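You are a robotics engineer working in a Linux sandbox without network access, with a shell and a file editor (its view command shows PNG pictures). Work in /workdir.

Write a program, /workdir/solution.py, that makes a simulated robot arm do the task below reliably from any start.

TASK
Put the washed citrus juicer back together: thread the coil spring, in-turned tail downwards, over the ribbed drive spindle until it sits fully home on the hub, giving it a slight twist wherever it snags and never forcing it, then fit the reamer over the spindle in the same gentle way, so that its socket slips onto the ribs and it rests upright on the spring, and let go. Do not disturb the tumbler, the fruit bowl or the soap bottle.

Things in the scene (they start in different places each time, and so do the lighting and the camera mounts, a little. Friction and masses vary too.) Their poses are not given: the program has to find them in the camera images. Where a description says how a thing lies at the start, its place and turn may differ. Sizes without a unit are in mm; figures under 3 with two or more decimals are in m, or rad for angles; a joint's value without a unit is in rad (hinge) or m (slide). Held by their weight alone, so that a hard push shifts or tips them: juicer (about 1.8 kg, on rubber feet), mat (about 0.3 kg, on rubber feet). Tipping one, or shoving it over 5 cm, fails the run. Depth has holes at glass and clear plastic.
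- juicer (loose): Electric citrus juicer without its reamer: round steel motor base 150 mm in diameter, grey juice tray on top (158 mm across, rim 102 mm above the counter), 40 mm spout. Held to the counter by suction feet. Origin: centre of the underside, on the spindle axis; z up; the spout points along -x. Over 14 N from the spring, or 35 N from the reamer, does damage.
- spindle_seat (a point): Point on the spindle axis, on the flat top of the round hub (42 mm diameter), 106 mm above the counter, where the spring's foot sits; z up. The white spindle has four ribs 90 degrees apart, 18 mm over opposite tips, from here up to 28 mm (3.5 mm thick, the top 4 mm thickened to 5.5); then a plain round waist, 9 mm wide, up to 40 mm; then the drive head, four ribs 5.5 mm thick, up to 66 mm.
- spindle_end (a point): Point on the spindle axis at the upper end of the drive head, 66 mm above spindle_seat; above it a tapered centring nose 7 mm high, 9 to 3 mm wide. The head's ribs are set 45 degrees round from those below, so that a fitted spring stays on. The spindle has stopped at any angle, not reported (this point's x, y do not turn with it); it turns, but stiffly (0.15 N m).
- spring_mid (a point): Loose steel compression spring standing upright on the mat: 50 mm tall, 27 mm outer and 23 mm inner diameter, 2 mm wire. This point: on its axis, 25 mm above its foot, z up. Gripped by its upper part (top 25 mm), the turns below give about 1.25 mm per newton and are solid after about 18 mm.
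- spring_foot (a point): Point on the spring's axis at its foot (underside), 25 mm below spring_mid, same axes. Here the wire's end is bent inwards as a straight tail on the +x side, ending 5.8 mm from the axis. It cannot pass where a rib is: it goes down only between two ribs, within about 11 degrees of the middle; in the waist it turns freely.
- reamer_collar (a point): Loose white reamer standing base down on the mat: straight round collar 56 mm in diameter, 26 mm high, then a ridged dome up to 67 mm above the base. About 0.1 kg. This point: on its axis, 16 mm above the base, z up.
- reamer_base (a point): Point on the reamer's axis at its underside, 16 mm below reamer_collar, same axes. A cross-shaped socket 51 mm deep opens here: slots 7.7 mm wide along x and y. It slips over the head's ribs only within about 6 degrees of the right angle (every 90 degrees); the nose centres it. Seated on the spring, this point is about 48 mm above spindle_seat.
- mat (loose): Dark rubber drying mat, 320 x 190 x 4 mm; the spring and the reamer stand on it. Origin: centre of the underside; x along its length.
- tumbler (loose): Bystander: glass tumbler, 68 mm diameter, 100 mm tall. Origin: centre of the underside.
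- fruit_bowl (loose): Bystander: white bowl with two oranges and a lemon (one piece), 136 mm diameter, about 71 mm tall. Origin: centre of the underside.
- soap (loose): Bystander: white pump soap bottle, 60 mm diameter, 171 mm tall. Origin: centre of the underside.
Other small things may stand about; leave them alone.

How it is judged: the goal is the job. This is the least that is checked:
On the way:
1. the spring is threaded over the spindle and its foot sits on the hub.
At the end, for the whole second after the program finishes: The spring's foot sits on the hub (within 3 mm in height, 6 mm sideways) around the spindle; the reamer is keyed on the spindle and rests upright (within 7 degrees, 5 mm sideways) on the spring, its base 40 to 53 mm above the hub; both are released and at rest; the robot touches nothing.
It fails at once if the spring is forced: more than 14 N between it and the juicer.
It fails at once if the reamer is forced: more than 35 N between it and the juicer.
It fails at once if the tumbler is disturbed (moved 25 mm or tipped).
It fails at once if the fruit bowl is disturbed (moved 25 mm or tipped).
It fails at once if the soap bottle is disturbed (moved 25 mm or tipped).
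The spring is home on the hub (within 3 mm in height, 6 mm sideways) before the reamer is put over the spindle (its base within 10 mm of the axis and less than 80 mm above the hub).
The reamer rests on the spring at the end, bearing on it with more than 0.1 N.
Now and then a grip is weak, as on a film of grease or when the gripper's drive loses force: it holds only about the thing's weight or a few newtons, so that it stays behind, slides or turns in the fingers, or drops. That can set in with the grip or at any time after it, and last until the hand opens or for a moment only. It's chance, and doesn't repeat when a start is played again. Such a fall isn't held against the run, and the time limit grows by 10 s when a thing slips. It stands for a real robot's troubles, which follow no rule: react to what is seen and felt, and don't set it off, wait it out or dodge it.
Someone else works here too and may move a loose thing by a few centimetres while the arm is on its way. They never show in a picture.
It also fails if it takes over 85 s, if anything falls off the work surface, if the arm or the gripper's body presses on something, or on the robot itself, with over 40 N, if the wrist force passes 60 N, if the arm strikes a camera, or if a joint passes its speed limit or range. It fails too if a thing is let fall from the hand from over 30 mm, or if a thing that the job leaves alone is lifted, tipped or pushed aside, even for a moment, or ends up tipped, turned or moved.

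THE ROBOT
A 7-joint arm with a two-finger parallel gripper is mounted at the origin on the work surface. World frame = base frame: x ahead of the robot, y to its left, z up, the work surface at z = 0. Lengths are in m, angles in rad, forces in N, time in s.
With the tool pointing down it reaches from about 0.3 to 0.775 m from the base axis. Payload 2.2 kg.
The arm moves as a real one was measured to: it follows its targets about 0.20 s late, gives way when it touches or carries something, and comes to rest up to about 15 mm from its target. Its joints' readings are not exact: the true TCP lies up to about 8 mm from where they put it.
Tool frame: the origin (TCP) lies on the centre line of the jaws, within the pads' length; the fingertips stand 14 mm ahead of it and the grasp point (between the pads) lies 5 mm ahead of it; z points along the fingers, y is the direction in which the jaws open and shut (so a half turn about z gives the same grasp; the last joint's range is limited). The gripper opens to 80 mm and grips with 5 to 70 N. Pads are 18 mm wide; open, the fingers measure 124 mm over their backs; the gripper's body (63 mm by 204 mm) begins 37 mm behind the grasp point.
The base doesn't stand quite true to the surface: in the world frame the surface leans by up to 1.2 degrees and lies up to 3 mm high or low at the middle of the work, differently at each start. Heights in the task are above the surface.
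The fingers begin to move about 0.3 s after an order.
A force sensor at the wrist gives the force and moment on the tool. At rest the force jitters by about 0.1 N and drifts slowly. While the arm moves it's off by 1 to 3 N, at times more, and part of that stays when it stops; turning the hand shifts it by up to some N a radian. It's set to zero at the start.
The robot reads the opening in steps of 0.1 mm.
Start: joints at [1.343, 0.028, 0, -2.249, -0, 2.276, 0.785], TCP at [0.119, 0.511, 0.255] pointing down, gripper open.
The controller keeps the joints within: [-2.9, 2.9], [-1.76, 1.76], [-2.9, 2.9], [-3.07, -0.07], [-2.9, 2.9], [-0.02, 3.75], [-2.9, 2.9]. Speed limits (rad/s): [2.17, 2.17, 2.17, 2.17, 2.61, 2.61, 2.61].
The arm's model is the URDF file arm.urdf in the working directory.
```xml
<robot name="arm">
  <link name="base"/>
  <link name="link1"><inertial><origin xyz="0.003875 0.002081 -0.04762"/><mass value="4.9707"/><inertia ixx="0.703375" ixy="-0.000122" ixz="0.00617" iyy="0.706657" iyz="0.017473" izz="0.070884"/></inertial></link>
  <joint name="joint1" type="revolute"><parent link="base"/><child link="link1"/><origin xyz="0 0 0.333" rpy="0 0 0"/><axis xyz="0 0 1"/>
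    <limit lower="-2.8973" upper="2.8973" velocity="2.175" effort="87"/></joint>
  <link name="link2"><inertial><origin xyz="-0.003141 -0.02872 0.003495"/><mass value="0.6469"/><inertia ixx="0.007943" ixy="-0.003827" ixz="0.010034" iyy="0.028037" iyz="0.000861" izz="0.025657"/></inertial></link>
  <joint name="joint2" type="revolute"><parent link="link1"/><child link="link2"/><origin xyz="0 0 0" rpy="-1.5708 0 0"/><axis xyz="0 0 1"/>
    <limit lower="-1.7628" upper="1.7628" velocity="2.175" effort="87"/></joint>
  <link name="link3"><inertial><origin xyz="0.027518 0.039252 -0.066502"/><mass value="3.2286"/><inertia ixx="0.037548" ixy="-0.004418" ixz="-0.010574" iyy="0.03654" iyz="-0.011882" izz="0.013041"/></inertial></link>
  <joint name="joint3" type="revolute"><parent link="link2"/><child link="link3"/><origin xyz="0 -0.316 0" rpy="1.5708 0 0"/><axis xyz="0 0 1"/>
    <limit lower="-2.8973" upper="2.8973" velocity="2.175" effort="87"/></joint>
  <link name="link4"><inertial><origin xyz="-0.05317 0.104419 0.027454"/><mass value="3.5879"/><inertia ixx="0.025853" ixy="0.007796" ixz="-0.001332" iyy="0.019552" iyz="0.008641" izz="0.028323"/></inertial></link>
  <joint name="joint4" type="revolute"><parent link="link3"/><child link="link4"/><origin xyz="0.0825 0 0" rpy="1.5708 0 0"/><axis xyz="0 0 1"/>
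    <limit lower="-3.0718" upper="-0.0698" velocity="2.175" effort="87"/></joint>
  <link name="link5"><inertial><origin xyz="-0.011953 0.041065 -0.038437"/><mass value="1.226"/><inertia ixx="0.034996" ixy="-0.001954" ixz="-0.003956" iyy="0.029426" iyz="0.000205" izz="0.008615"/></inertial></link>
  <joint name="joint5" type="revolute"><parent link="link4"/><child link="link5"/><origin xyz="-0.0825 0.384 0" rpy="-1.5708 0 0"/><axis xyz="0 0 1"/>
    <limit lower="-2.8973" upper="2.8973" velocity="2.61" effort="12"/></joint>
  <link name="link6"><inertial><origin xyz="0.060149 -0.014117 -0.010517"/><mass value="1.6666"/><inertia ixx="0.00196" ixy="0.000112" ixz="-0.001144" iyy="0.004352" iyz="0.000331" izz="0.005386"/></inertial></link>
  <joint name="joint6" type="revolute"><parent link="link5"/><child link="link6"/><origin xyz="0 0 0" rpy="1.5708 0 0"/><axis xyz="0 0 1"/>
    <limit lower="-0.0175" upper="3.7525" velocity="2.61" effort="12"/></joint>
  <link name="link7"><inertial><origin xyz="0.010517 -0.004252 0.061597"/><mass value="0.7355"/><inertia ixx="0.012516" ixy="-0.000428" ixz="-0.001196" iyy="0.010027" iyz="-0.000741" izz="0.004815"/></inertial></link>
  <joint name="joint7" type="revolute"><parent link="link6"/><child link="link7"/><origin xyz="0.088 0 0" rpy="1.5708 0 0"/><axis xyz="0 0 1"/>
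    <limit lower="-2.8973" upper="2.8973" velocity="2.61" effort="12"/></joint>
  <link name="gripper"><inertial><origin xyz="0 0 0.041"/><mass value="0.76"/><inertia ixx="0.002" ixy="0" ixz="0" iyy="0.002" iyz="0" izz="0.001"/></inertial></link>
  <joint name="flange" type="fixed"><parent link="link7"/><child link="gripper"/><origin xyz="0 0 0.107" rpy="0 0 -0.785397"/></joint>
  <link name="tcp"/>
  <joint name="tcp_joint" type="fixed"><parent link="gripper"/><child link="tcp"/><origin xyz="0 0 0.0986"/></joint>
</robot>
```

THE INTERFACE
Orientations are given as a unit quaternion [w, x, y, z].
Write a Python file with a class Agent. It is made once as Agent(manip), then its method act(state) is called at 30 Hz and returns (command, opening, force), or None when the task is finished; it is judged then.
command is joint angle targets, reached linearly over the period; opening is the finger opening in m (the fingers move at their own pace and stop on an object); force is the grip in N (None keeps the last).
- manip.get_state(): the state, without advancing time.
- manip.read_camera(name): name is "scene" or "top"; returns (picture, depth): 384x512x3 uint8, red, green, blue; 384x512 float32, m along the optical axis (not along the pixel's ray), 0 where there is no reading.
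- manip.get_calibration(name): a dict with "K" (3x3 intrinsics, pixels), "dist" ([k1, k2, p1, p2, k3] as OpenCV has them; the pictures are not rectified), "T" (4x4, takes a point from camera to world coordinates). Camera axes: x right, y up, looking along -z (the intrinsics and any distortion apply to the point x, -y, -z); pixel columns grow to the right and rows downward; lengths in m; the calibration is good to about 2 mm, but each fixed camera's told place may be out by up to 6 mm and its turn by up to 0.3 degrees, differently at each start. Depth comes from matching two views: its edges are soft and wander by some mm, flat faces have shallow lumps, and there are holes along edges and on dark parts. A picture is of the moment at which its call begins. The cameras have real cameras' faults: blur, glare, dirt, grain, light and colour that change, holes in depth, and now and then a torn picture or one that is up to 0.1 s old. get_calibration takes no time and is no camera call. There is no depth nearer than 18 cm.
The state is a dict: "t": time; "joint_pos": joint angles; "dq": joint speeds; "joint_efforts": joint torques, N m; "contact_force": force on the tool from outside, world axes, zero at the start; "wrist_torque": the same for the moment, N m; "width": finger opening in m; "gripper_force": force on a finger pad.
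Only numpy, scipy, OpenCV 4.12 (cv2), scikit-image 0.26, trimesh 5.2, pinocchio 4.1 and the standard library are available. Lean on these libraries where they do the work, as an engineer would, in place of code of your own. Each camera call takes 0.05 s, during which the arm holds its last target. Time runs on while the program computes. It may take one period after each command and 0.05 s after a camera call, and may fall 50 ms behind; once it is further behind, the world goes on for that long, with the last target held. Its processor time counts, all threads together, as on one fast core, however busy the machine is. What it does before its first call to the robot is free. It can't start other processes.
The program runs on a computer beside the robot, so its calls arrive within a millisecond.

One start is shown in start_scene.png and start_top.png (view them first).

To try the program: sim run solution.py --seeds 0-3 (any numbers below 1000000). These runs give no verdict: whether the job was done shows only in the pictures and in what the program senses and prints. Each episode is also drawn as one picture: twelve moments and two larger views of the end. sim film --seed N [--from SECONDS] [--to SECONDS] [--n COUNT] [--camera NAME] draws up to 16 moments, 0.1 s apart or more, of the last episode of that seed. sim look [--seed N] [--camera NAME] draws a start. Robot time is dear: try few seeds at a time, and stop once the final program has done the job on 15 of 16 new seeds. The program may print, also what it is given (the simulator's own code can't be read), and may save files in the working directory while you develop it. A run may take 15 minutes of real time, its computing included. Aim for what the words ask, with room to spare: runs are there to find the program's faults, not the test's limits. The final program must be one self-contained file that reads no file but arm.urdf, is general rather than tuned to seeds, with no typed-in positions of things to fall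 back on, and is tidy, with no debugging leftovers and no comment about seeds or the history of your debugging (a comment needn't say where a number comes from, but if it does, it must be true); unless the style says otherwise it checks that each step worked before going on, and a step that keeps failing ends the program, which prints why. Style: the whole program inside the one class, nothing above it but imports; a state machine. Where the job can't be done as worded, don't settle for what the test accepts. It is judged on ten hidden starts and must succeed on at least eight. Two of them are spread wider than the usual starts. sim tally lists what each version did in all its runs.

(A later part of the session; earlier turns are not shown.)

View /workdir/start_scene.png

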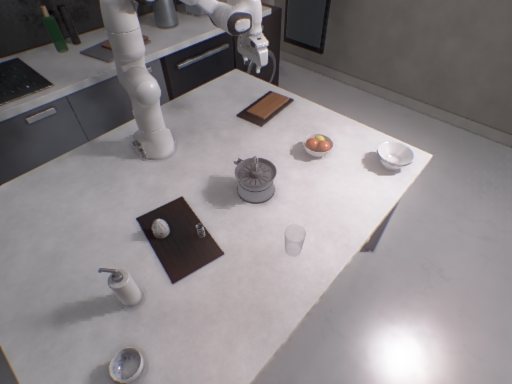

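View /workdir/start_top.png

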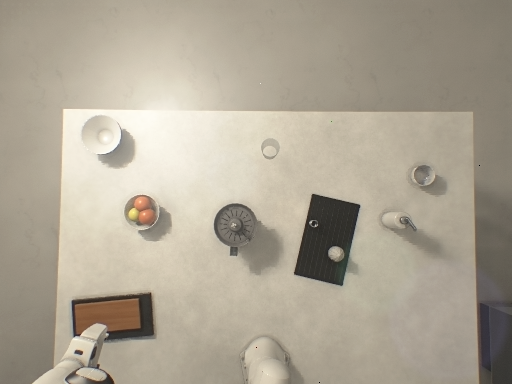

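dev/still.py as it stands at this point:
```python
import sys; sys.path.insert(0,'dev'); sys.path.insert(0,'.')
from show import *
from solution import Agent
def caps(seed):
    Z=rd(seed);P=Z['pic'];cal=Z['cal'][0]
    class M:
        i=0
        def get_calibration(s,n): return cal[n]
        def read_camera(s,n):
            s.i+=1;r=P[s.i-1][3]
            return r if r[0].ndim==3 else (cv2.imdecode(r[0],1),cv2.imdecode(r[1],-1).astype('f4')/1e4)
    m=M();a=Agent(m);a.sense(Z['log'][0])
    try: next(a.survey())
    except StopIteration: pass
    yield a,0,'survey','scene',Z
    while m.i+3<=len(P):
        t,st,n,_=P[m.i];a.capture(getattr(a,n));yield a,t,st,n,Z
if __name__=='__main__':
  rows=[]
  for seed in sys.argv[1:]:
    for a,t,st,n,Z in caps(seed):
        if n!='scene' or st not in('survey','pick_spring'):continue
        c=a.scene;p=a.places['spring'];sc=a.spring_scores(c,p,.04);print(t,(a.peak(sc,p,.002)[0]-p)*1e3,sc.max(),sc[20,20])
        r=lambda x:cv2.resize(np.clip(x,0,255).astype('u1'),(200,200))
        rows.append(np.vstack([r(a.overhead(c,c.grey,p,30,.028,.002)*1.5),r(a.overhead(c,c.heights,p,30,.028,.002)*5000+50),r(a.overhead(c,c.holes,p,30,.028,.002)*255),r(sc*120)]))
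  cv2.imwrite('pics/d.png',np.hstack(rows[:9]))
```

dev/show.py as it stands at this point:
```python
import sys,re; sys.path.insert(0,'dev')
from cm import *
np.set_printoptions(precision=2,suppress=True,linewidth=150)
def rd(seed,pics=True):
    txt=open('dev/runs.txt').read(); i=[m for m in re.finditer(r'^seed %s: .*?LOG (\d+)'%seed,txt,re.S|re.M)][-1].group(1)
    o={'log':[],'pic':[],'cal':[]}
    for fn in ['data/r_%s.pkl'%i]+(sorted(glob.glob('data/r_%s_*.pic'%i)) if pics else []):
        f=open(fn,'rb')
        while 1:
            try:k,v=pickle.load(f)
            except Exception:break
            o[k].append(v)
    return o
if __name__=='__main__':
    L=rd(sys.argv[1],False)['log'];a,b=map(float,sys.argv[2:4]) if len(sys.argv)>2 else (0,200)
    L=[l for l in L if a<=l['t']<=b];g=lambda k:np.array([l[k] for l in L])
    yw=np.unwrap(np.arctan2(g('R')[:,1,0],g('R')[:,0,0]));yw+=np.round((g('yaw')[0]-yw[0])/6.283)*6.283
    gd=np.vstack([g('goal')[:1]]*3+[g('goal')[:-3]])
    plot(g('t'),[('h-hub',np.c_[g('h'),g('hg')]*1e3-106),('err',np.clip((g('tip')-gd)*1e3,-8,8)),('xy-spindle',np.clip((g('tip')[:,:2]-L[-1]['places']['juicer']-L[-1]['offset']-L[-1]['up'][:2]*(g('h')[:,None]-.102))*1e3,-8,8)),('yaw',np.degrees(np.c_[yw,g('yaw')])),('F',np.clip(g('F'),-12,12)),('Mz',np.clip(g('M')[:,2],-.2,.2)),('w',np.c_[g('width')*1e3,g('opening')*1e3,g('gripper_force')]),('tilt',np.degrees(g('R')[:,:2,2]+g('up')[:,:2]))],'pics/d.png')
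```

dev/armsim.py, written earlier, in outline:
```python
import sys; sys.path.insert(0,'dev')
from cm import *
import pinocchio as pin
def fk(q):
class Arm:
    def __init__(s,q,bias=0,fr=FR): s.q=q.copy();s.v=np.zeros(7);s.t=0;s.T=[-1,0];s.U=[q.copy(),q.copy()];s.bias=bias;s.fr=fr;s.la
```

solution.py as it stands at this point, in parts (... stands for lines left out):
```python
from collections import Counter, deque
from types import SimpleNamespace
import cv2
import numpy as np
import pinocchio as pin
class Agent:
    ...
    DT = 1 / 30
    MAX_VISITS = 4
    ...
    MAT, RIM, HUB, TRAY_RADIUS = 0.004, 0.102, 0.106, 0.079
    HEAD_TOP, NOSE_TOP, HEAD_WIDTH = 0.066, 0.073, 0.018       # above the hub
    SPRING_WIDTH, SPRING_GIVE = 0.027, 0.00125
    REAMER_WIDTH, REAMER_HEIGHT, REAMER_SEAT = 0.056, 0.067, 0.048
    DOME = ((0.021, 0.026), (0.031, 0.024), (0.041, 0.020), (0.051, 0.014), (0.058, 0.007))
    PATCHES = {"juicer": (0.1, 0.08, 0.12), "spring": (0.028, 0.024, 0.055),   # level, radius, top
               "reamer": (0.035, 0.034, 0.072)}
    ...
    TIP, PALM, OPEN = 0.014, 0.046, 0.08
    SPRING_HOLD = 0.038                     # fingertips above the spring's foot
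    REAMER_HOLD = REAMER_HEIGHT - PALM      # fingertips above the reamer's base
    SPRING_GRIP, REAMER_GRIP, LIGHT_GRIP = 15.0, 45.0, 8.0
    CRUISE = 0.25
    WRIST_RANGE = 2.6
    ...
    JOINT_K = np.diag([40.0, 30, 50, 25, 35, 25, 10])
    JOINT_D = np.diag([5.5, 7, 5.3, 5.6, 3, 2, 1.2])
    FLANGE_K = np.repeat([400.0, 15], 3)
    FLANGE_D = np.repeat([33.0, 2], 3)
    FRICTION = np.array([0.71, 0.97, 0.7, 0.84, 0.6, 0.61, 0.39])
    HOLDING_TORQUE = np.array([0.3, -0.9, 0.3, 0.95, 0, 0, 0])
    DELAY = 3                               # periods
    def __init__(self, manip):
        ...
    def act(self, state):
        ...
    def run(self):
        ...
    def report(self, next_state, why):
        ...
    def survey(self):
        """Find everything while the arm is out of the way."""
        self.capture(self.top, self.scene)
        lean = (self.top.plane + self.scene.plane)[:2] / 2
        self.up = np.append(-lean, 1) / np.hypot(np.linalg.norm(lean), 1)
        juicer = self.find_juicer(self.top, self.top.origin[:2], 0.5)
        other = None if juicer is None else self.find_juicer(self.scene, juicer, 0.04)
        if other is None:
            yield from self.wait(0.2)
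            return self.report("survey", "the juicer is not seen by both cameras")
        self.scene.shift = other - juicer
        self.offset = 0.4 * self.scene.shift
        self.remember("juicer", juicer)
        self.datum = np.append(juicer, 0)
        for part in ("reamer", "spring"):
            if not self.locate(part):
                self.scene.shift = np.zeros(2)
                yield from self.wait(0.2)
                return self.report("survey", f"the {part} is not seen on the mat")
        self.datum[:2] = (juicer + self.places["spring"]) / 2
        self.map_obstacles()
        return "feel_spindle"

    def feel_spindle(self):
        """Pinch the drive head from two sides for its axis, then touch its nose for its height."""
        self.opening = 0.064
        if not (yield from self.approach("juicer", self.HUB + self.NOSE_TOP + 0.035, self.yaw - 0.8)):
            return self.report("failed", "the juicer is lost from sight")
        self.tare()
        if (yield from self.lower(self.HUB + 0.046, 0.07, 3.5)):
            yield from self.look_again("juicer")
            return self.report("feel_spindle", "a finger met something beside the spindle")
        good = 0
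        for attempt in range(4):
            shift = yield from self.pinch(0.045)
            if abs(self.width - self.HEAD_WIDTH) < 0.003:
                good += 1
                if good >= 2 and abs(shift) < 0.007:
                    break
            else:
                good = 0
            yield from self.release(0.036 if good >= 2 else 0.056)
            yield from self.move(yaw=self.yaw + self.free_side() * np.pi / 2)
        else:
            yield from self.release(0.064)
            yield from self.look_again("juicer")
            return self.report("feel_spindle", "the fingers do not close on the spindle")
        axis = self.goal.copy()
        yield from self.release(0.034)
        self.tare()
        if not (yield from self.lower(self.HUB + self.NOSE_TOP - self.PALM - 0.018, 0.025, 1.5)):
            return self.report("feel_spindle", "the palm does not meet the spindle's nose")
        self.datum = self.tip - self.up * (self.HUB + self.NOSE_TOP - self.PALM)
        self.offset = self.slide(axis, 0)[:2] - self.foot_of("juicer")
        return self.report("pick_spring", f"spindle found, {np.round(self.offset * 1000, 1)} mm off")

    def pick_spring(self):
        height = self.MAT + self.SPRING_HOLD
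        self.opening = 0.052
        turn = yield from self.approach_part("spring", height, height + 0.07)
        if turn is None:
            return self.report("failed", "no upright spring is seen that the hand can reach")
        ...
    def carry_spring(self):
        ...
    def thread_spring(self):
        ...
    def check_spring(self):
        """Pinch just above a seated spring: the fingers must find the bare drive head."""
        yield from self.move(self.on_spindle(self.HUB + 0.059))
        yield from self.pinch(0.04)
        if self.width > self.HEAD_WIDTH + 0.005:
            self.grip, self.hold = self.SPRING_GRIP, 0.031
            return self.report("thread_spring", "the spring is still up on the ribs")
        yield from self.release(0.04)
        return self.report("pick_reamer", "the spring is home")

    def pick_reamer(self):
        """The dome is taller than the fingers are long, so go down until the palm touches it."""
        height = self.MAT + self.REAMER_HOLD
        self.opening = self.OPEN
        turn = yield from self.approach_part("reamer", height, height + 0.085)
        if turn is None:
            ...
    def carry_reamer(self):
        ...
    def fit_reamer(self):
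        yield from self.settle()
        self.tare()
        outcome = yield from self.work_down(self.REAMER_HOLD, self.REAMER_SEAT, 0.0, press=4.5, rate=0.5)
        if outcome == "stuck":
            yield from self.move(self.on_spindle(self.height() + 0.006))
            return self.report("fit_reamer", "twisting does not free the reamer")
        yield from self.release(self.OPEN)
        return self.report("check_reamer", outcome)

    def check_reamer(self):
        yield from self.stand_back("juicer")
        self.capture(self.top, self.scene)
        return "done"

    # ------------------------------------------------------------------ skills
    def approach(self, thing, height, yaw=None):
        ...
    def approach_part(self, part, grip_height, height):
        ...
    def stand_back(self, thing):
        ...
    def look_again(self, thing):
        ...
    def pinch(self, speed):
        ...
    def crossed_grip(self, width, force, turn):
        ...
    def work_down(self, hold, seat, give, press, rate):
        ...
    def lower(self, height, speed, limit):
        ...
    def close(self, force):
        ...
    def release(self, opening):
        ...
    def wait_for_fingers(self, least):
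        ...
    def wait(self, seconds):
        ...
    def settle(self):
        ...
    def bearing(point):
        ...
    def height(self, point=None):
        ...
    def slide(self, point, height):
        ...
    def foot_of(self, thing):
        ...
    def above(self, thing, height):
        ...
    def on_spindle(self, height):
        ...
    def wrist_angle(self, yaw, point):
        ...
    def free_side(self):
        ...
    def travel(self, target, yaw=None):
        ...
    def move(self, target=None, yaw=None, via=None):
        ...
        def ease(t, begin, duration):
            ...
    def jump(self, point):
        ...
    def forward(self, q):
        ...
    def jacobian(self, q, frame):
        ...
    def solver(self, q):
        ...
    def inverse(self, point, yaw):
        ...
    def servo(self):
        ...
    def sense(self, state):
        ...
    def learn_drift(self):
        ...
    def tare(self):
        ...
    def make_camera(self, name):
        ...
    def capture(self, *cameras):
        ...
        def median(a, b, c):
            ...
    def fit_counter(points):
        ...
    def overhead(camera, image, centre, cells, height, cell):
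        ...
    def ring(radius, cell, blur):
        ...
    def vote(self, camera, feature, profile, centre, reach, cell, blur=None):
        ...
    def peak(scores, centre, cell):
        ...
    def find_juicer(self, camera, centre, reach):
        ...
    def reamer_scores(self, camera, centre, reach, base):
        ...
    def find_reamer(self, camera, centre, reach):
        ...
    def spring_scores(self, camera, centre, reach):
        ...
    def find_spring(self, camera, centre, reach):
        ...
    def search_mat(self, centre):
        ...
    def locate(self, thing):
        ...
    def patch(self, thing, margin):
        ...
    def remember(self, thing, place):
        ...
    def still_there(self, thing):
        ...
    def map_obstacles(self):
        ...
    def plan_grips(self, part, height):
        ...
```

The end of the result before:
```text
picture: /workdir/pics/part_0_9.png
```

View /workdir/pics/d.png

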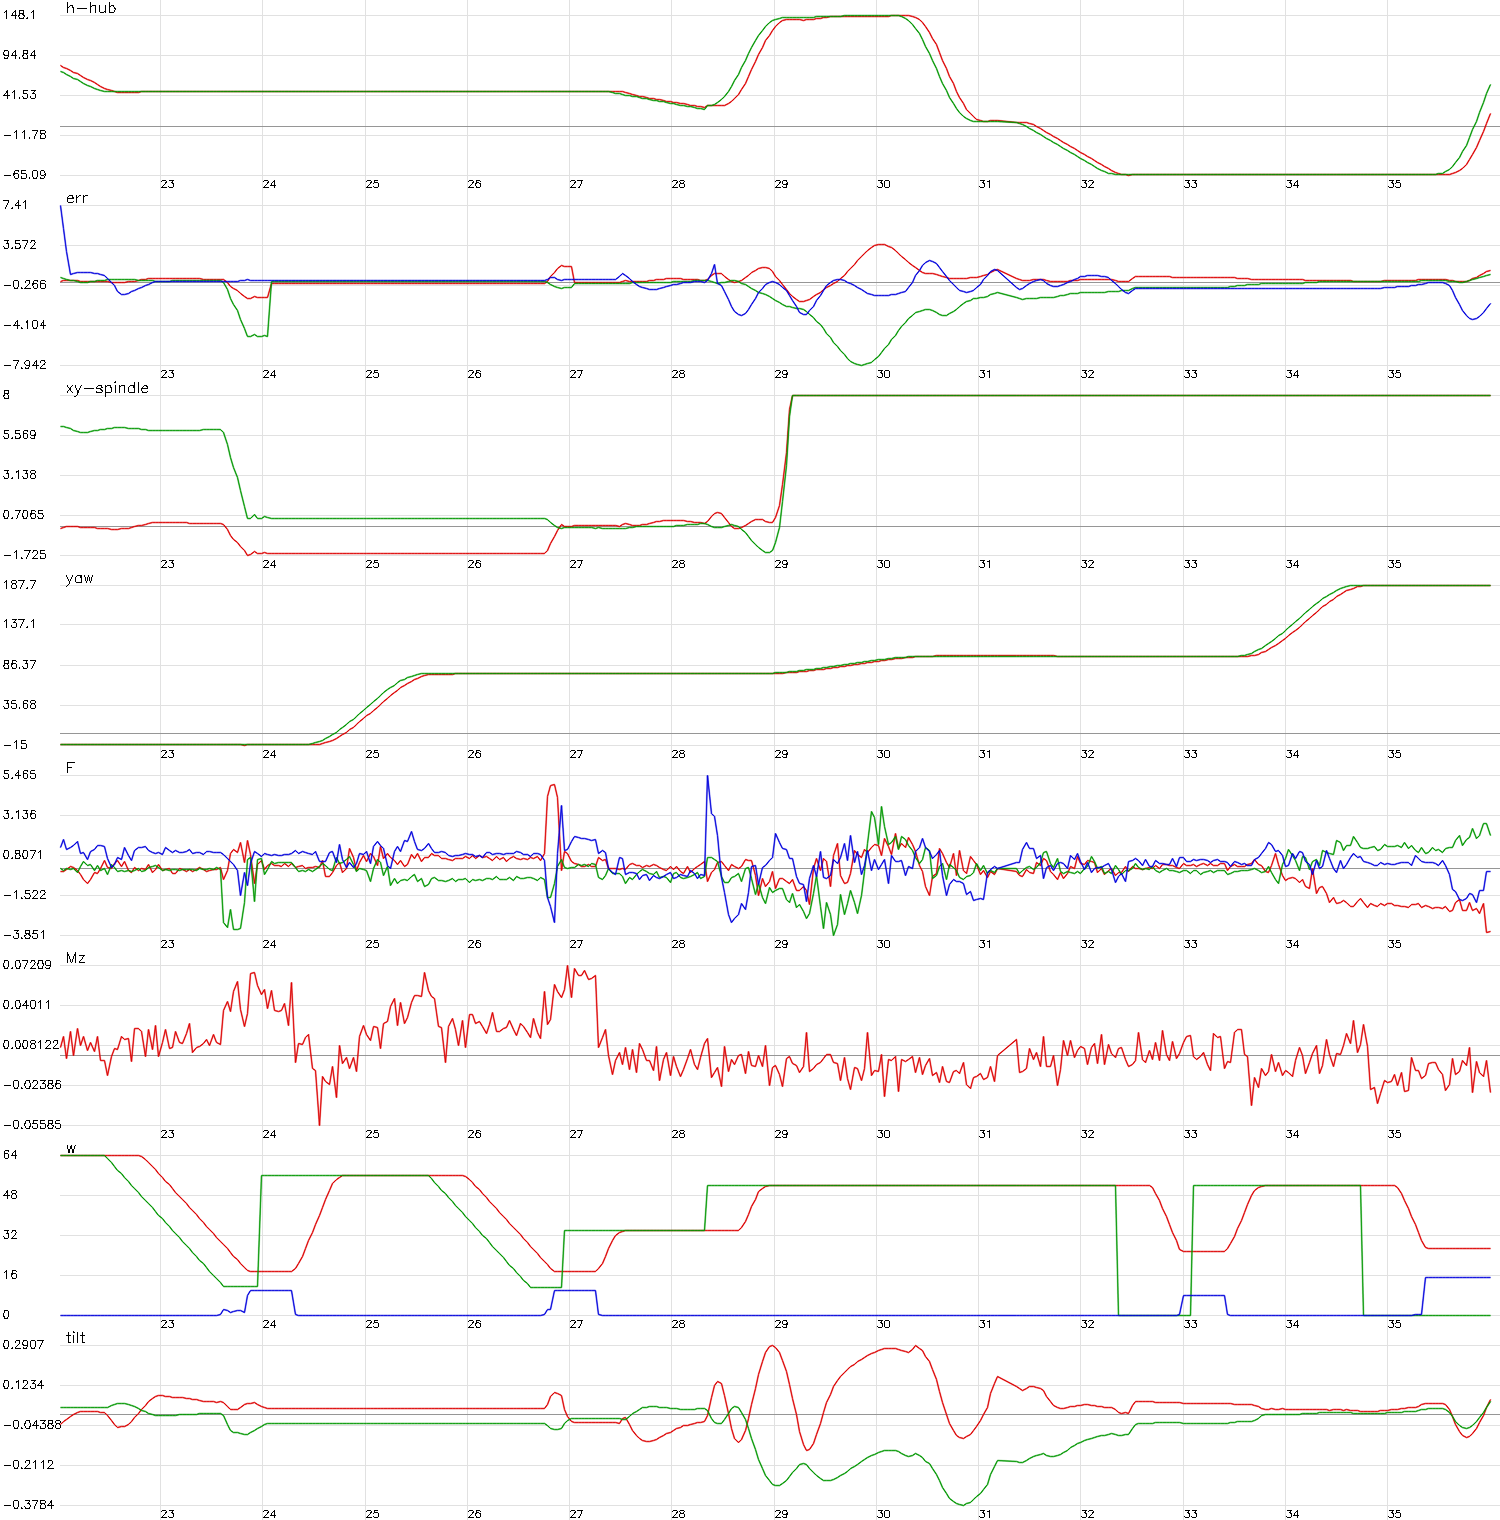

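```bash
cd /workdir; cat > /tmp/c.py <<'E'
import sys; sys.path.insert(0,'dev')
from still import *
rows=[]
for seed in sys.argv[1:]:
    for a,t,st,n,Z in caps(seed):
        if n!='scene' or st!='carry_spring':continue
        l=min(Z['log'],key=lambda l:abs(l['t']-t));p=l['places']['juicer']
        r=lambda x:cv2.resize(np.clip(x,0,255).astype('u1'),(400,400),interpolation=2)
        rows.append(r(np.dstack([a.overhead(a.scene,a.scene.rgb[...,k],p,40,.19,.002) for k in (2,1,0)])*1.3))
cv2.imwrite('pics/e.png',np.hstack(rows))
E
python3 /tmp/c.py 9 3 4 5
```

View /workdir/pics/e.png

View /workdir/pics/part_0_9.png

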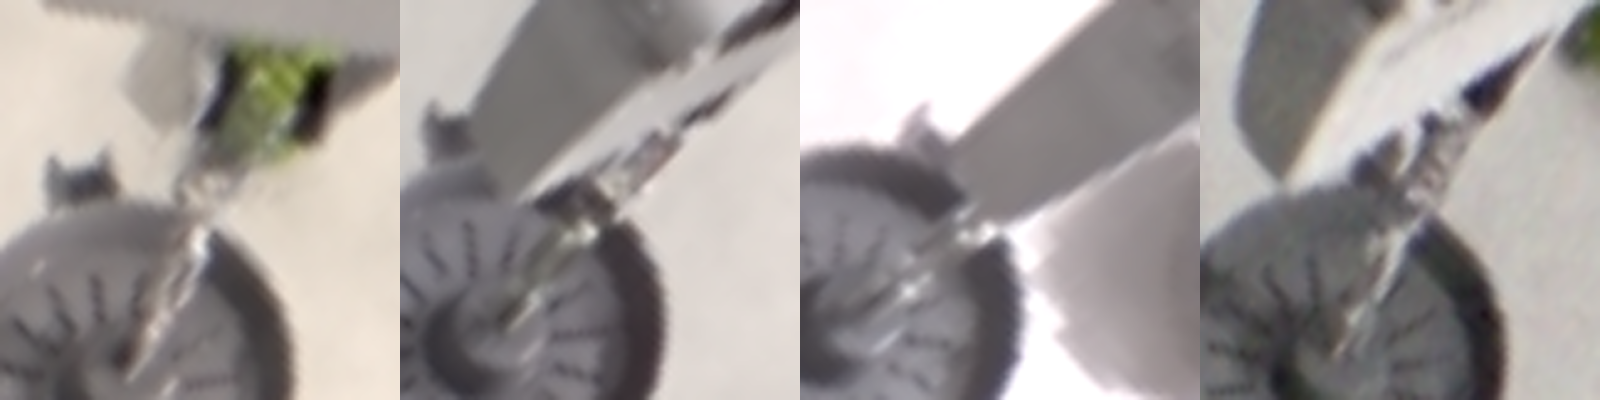

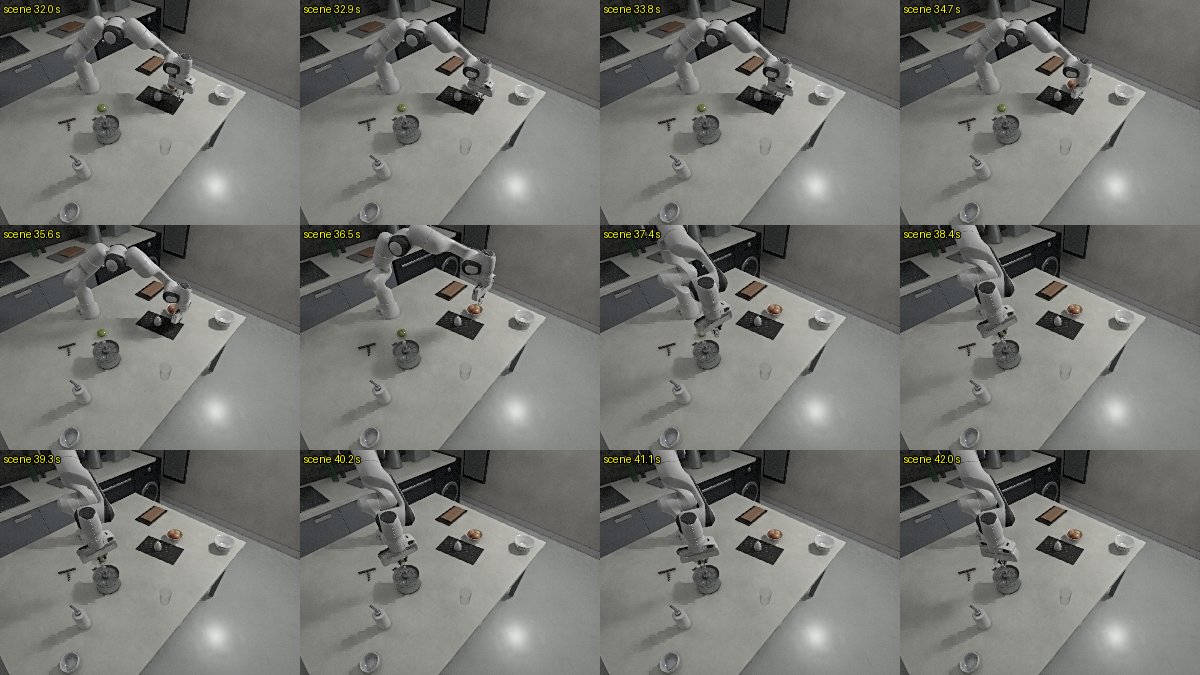

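```bash
cd /workdir; cat > dev/fit2.py <<'E'
import sys; sys.path.insert(0,'dev')
from show import *
from armsim import M,Dd,FG,KX,KQ,DX,DQ,pin
np.set_printoptions(precision=3)
for seeds in ([2],[3],[4],[5],[6],[7],[8],[9],range(2,10)):
  R=[];V=[];A=[];Q=[]
  for s in seeds:
    L=[l for l in rd(s,False)['log'] if l['u'] is not None];g=lambda k:np.array([l[k] for l in L]);t,q,u=g('t'),g('joint_pos'),g('u')
    v=np.gradient(q,t,axis=0);a=np.gradient(v,t,axis=0)
    ud=np.stack([np.interp(t-.065,t+1/30,u[:,j]) for j in range(7)],1)
    for i in range(4,len(t)-3):
        if t[i+2]-t[i-4]>.21 or L[i]['state'] not in('pick_spring','carry_spring','pick_reamer','check_reamer','feel_spindle') or (L[i]['state']=='feel_spindle' and L[i]['h']<.17):continue
        J=pin.computeFrameJacobian(M,Dd,q[i],FG,pin.LOCAL_WORLD_ALIGNED).copy();K=J.T*KX@J+np.diag(KQ);D=J.T*DX@J+np.diag(DQ)
        R.append(K@(ud[i]-q[i])-D@v[i]-(pin.rnea(M,Dd,q[i],v[i],a[i]).copy()-pin.computeGeneralizedGravity(M,Dd,q[i])));V.append(v[i]);A.append(a[i]);Q.append(q[i])
  R,V,A,Q=map(np.array,(R,V,A,Q));o=[]
  for j in range(7):
    m=abs(V[:,j])>(.003 if j in(2,4) else .02)
    if m.sum()<20: o.append('j%d -'%(j+1));continue
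    X=np.c_[np.sign(V[m,j]),np.ones(m.sum()),V[m,j],A[m,j]];c=np.linalg.lstsq(X,R[m,j],rcond=None)[0]
    o.append('j%d f%.2f b%.2f d%.2f m%.2f (%.2f n%d)'%(j+1,*c,(X@c-R[m,j]).std(),m.sum()))
  print(seeds,*o,sep='\n   ' if len(seeds)>1 else ' | ')
print(np.array([rd(s,False)['log'][-1]['trim'] for s in range(2,10)]))
E
python3 dev/fit2.py | sed 's/ d[-0-9.]* m[-0-9.]* ([0-9. n]*) |/ |/g'; python3 dev/show.py 7 17 43
```

View /workdir/pics/d.png

```text
[2] | j1 f0.70 b0.30 | j2 f1.38 b-1.21 | j3 - | j4 f0.83 b1.00 | j5 f0.91 b0.05 | j6 f0.59 b0.12 | j7 f0.39 b0.02 d0.11 m0.04 (0.02 n614)
[3] | j1 f0.67 b0.32 | j2 f1.16 b-1.12 | j3 - | j4 f0.89 b0.90 | j5 f0.90 b0.05 | j6 f0.58 b0.04 | j7 f0.38 b0.03 d0.14 m0.05 (0.04 n417)
[4] | j1 f0.74 b0.33 | j2 f1.37 b-1.23 | j3 - | j4 f0.86 b0.97 | j5 f0.87 b0.01 | j6 f0.58 b0.03 | j7 f0.39 b0.02 d0.13 m0.04 (0.04 n308)
[5] | j1 f0.69 b0.29 | j2 f1.08 b-1.13 | j3 - | j4 f0.88 b0.92 | j5 f0.87 b0.05 | j6 f0.61 b0.08 | j7 f0.39 b0.02 d0.11 m0.05 (0.03 n328)
[6] | j1 f0.70 b0.30 | j2 f1.27 b-1.17 | j3 - | j4 f0.97 b0.96 | j5 f0.40 b-0.40 | j6 f0.59 b0.03 | j7 f0.39 b0.02 d0.12 m0.04 (0.04 n710)
[7] | j1 f0.76 b0.31 | j2 f0.96 b-0.97 | j3 - | j4 f0.82 b0.88 | j5 f0.88 b0.06 | j6 f0.58 b0.04 | j7 f0.38 b0.03 d0.15 m0.04 (0.06 n314)
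[8] | j1 f0.64 b0.25 | j2 f0.96 b-0.84 | j3 - | j4 f0.79 b0.80 | j5 f0.88 b0.01 | j6 f0.61 b0.02 | j7 f0.40 b0.02 d0.10 m0.04 (0.01 n311)
[9] | j1 f0.71 b0.33 | j2 f1.17 b-1.20 | j3 - | j4 f0.94 b0.96 | j5 f0.89 b0.05 | j6 f0.60 b0.04 | j7 f0.39 b0.02 d0.11 m0.04 (0.03 n261)
range(2, 10)
   j1 f0.72 b0.30 d1.22 m0.18 (0.16 n2577)
   j2 f1.19 b-1.11 d0.67 m0.24 (0.56 n4435)
   j3 -
   j4 f0.88 b0.93 d0.66 m0.14 (0.30 n3935)
   j5 f0.90 b0.04 d-0.19 m0.22 (0.05 n1227)
   j6 f0.59 b0.05 d0.44 m0.04 (0.06 n3986)
   j7 f0.39 b0.02 d0.12 m0.04 (0.04 n3263)
[[ 0.378 -0.937  0.34   0.94  -0.011  0.131  0.033]
 [ 0.476 -1.331  0.39   1.136  0.138  0.125  0.003]
 [ 0.474 -1.524  0.52   1.146  0.496 -0.099  0.051]
 [ 0.253 -1.203  0.344  1.028 -0.048  0.144  0.071]
 [ 0.151 -1.556  0.066  1.141 -0.146  0.053  0.002]
 [ 0.297 -1.151  0.164  0.992  0.095 -0.016 -0.008]
 [ 0.27  -0.768  0.055  0.652 -0.05   0.014  0.033]
 [ 0.178 -1.632  0.217  0.849  0.328 -0.022  0.068]]
```

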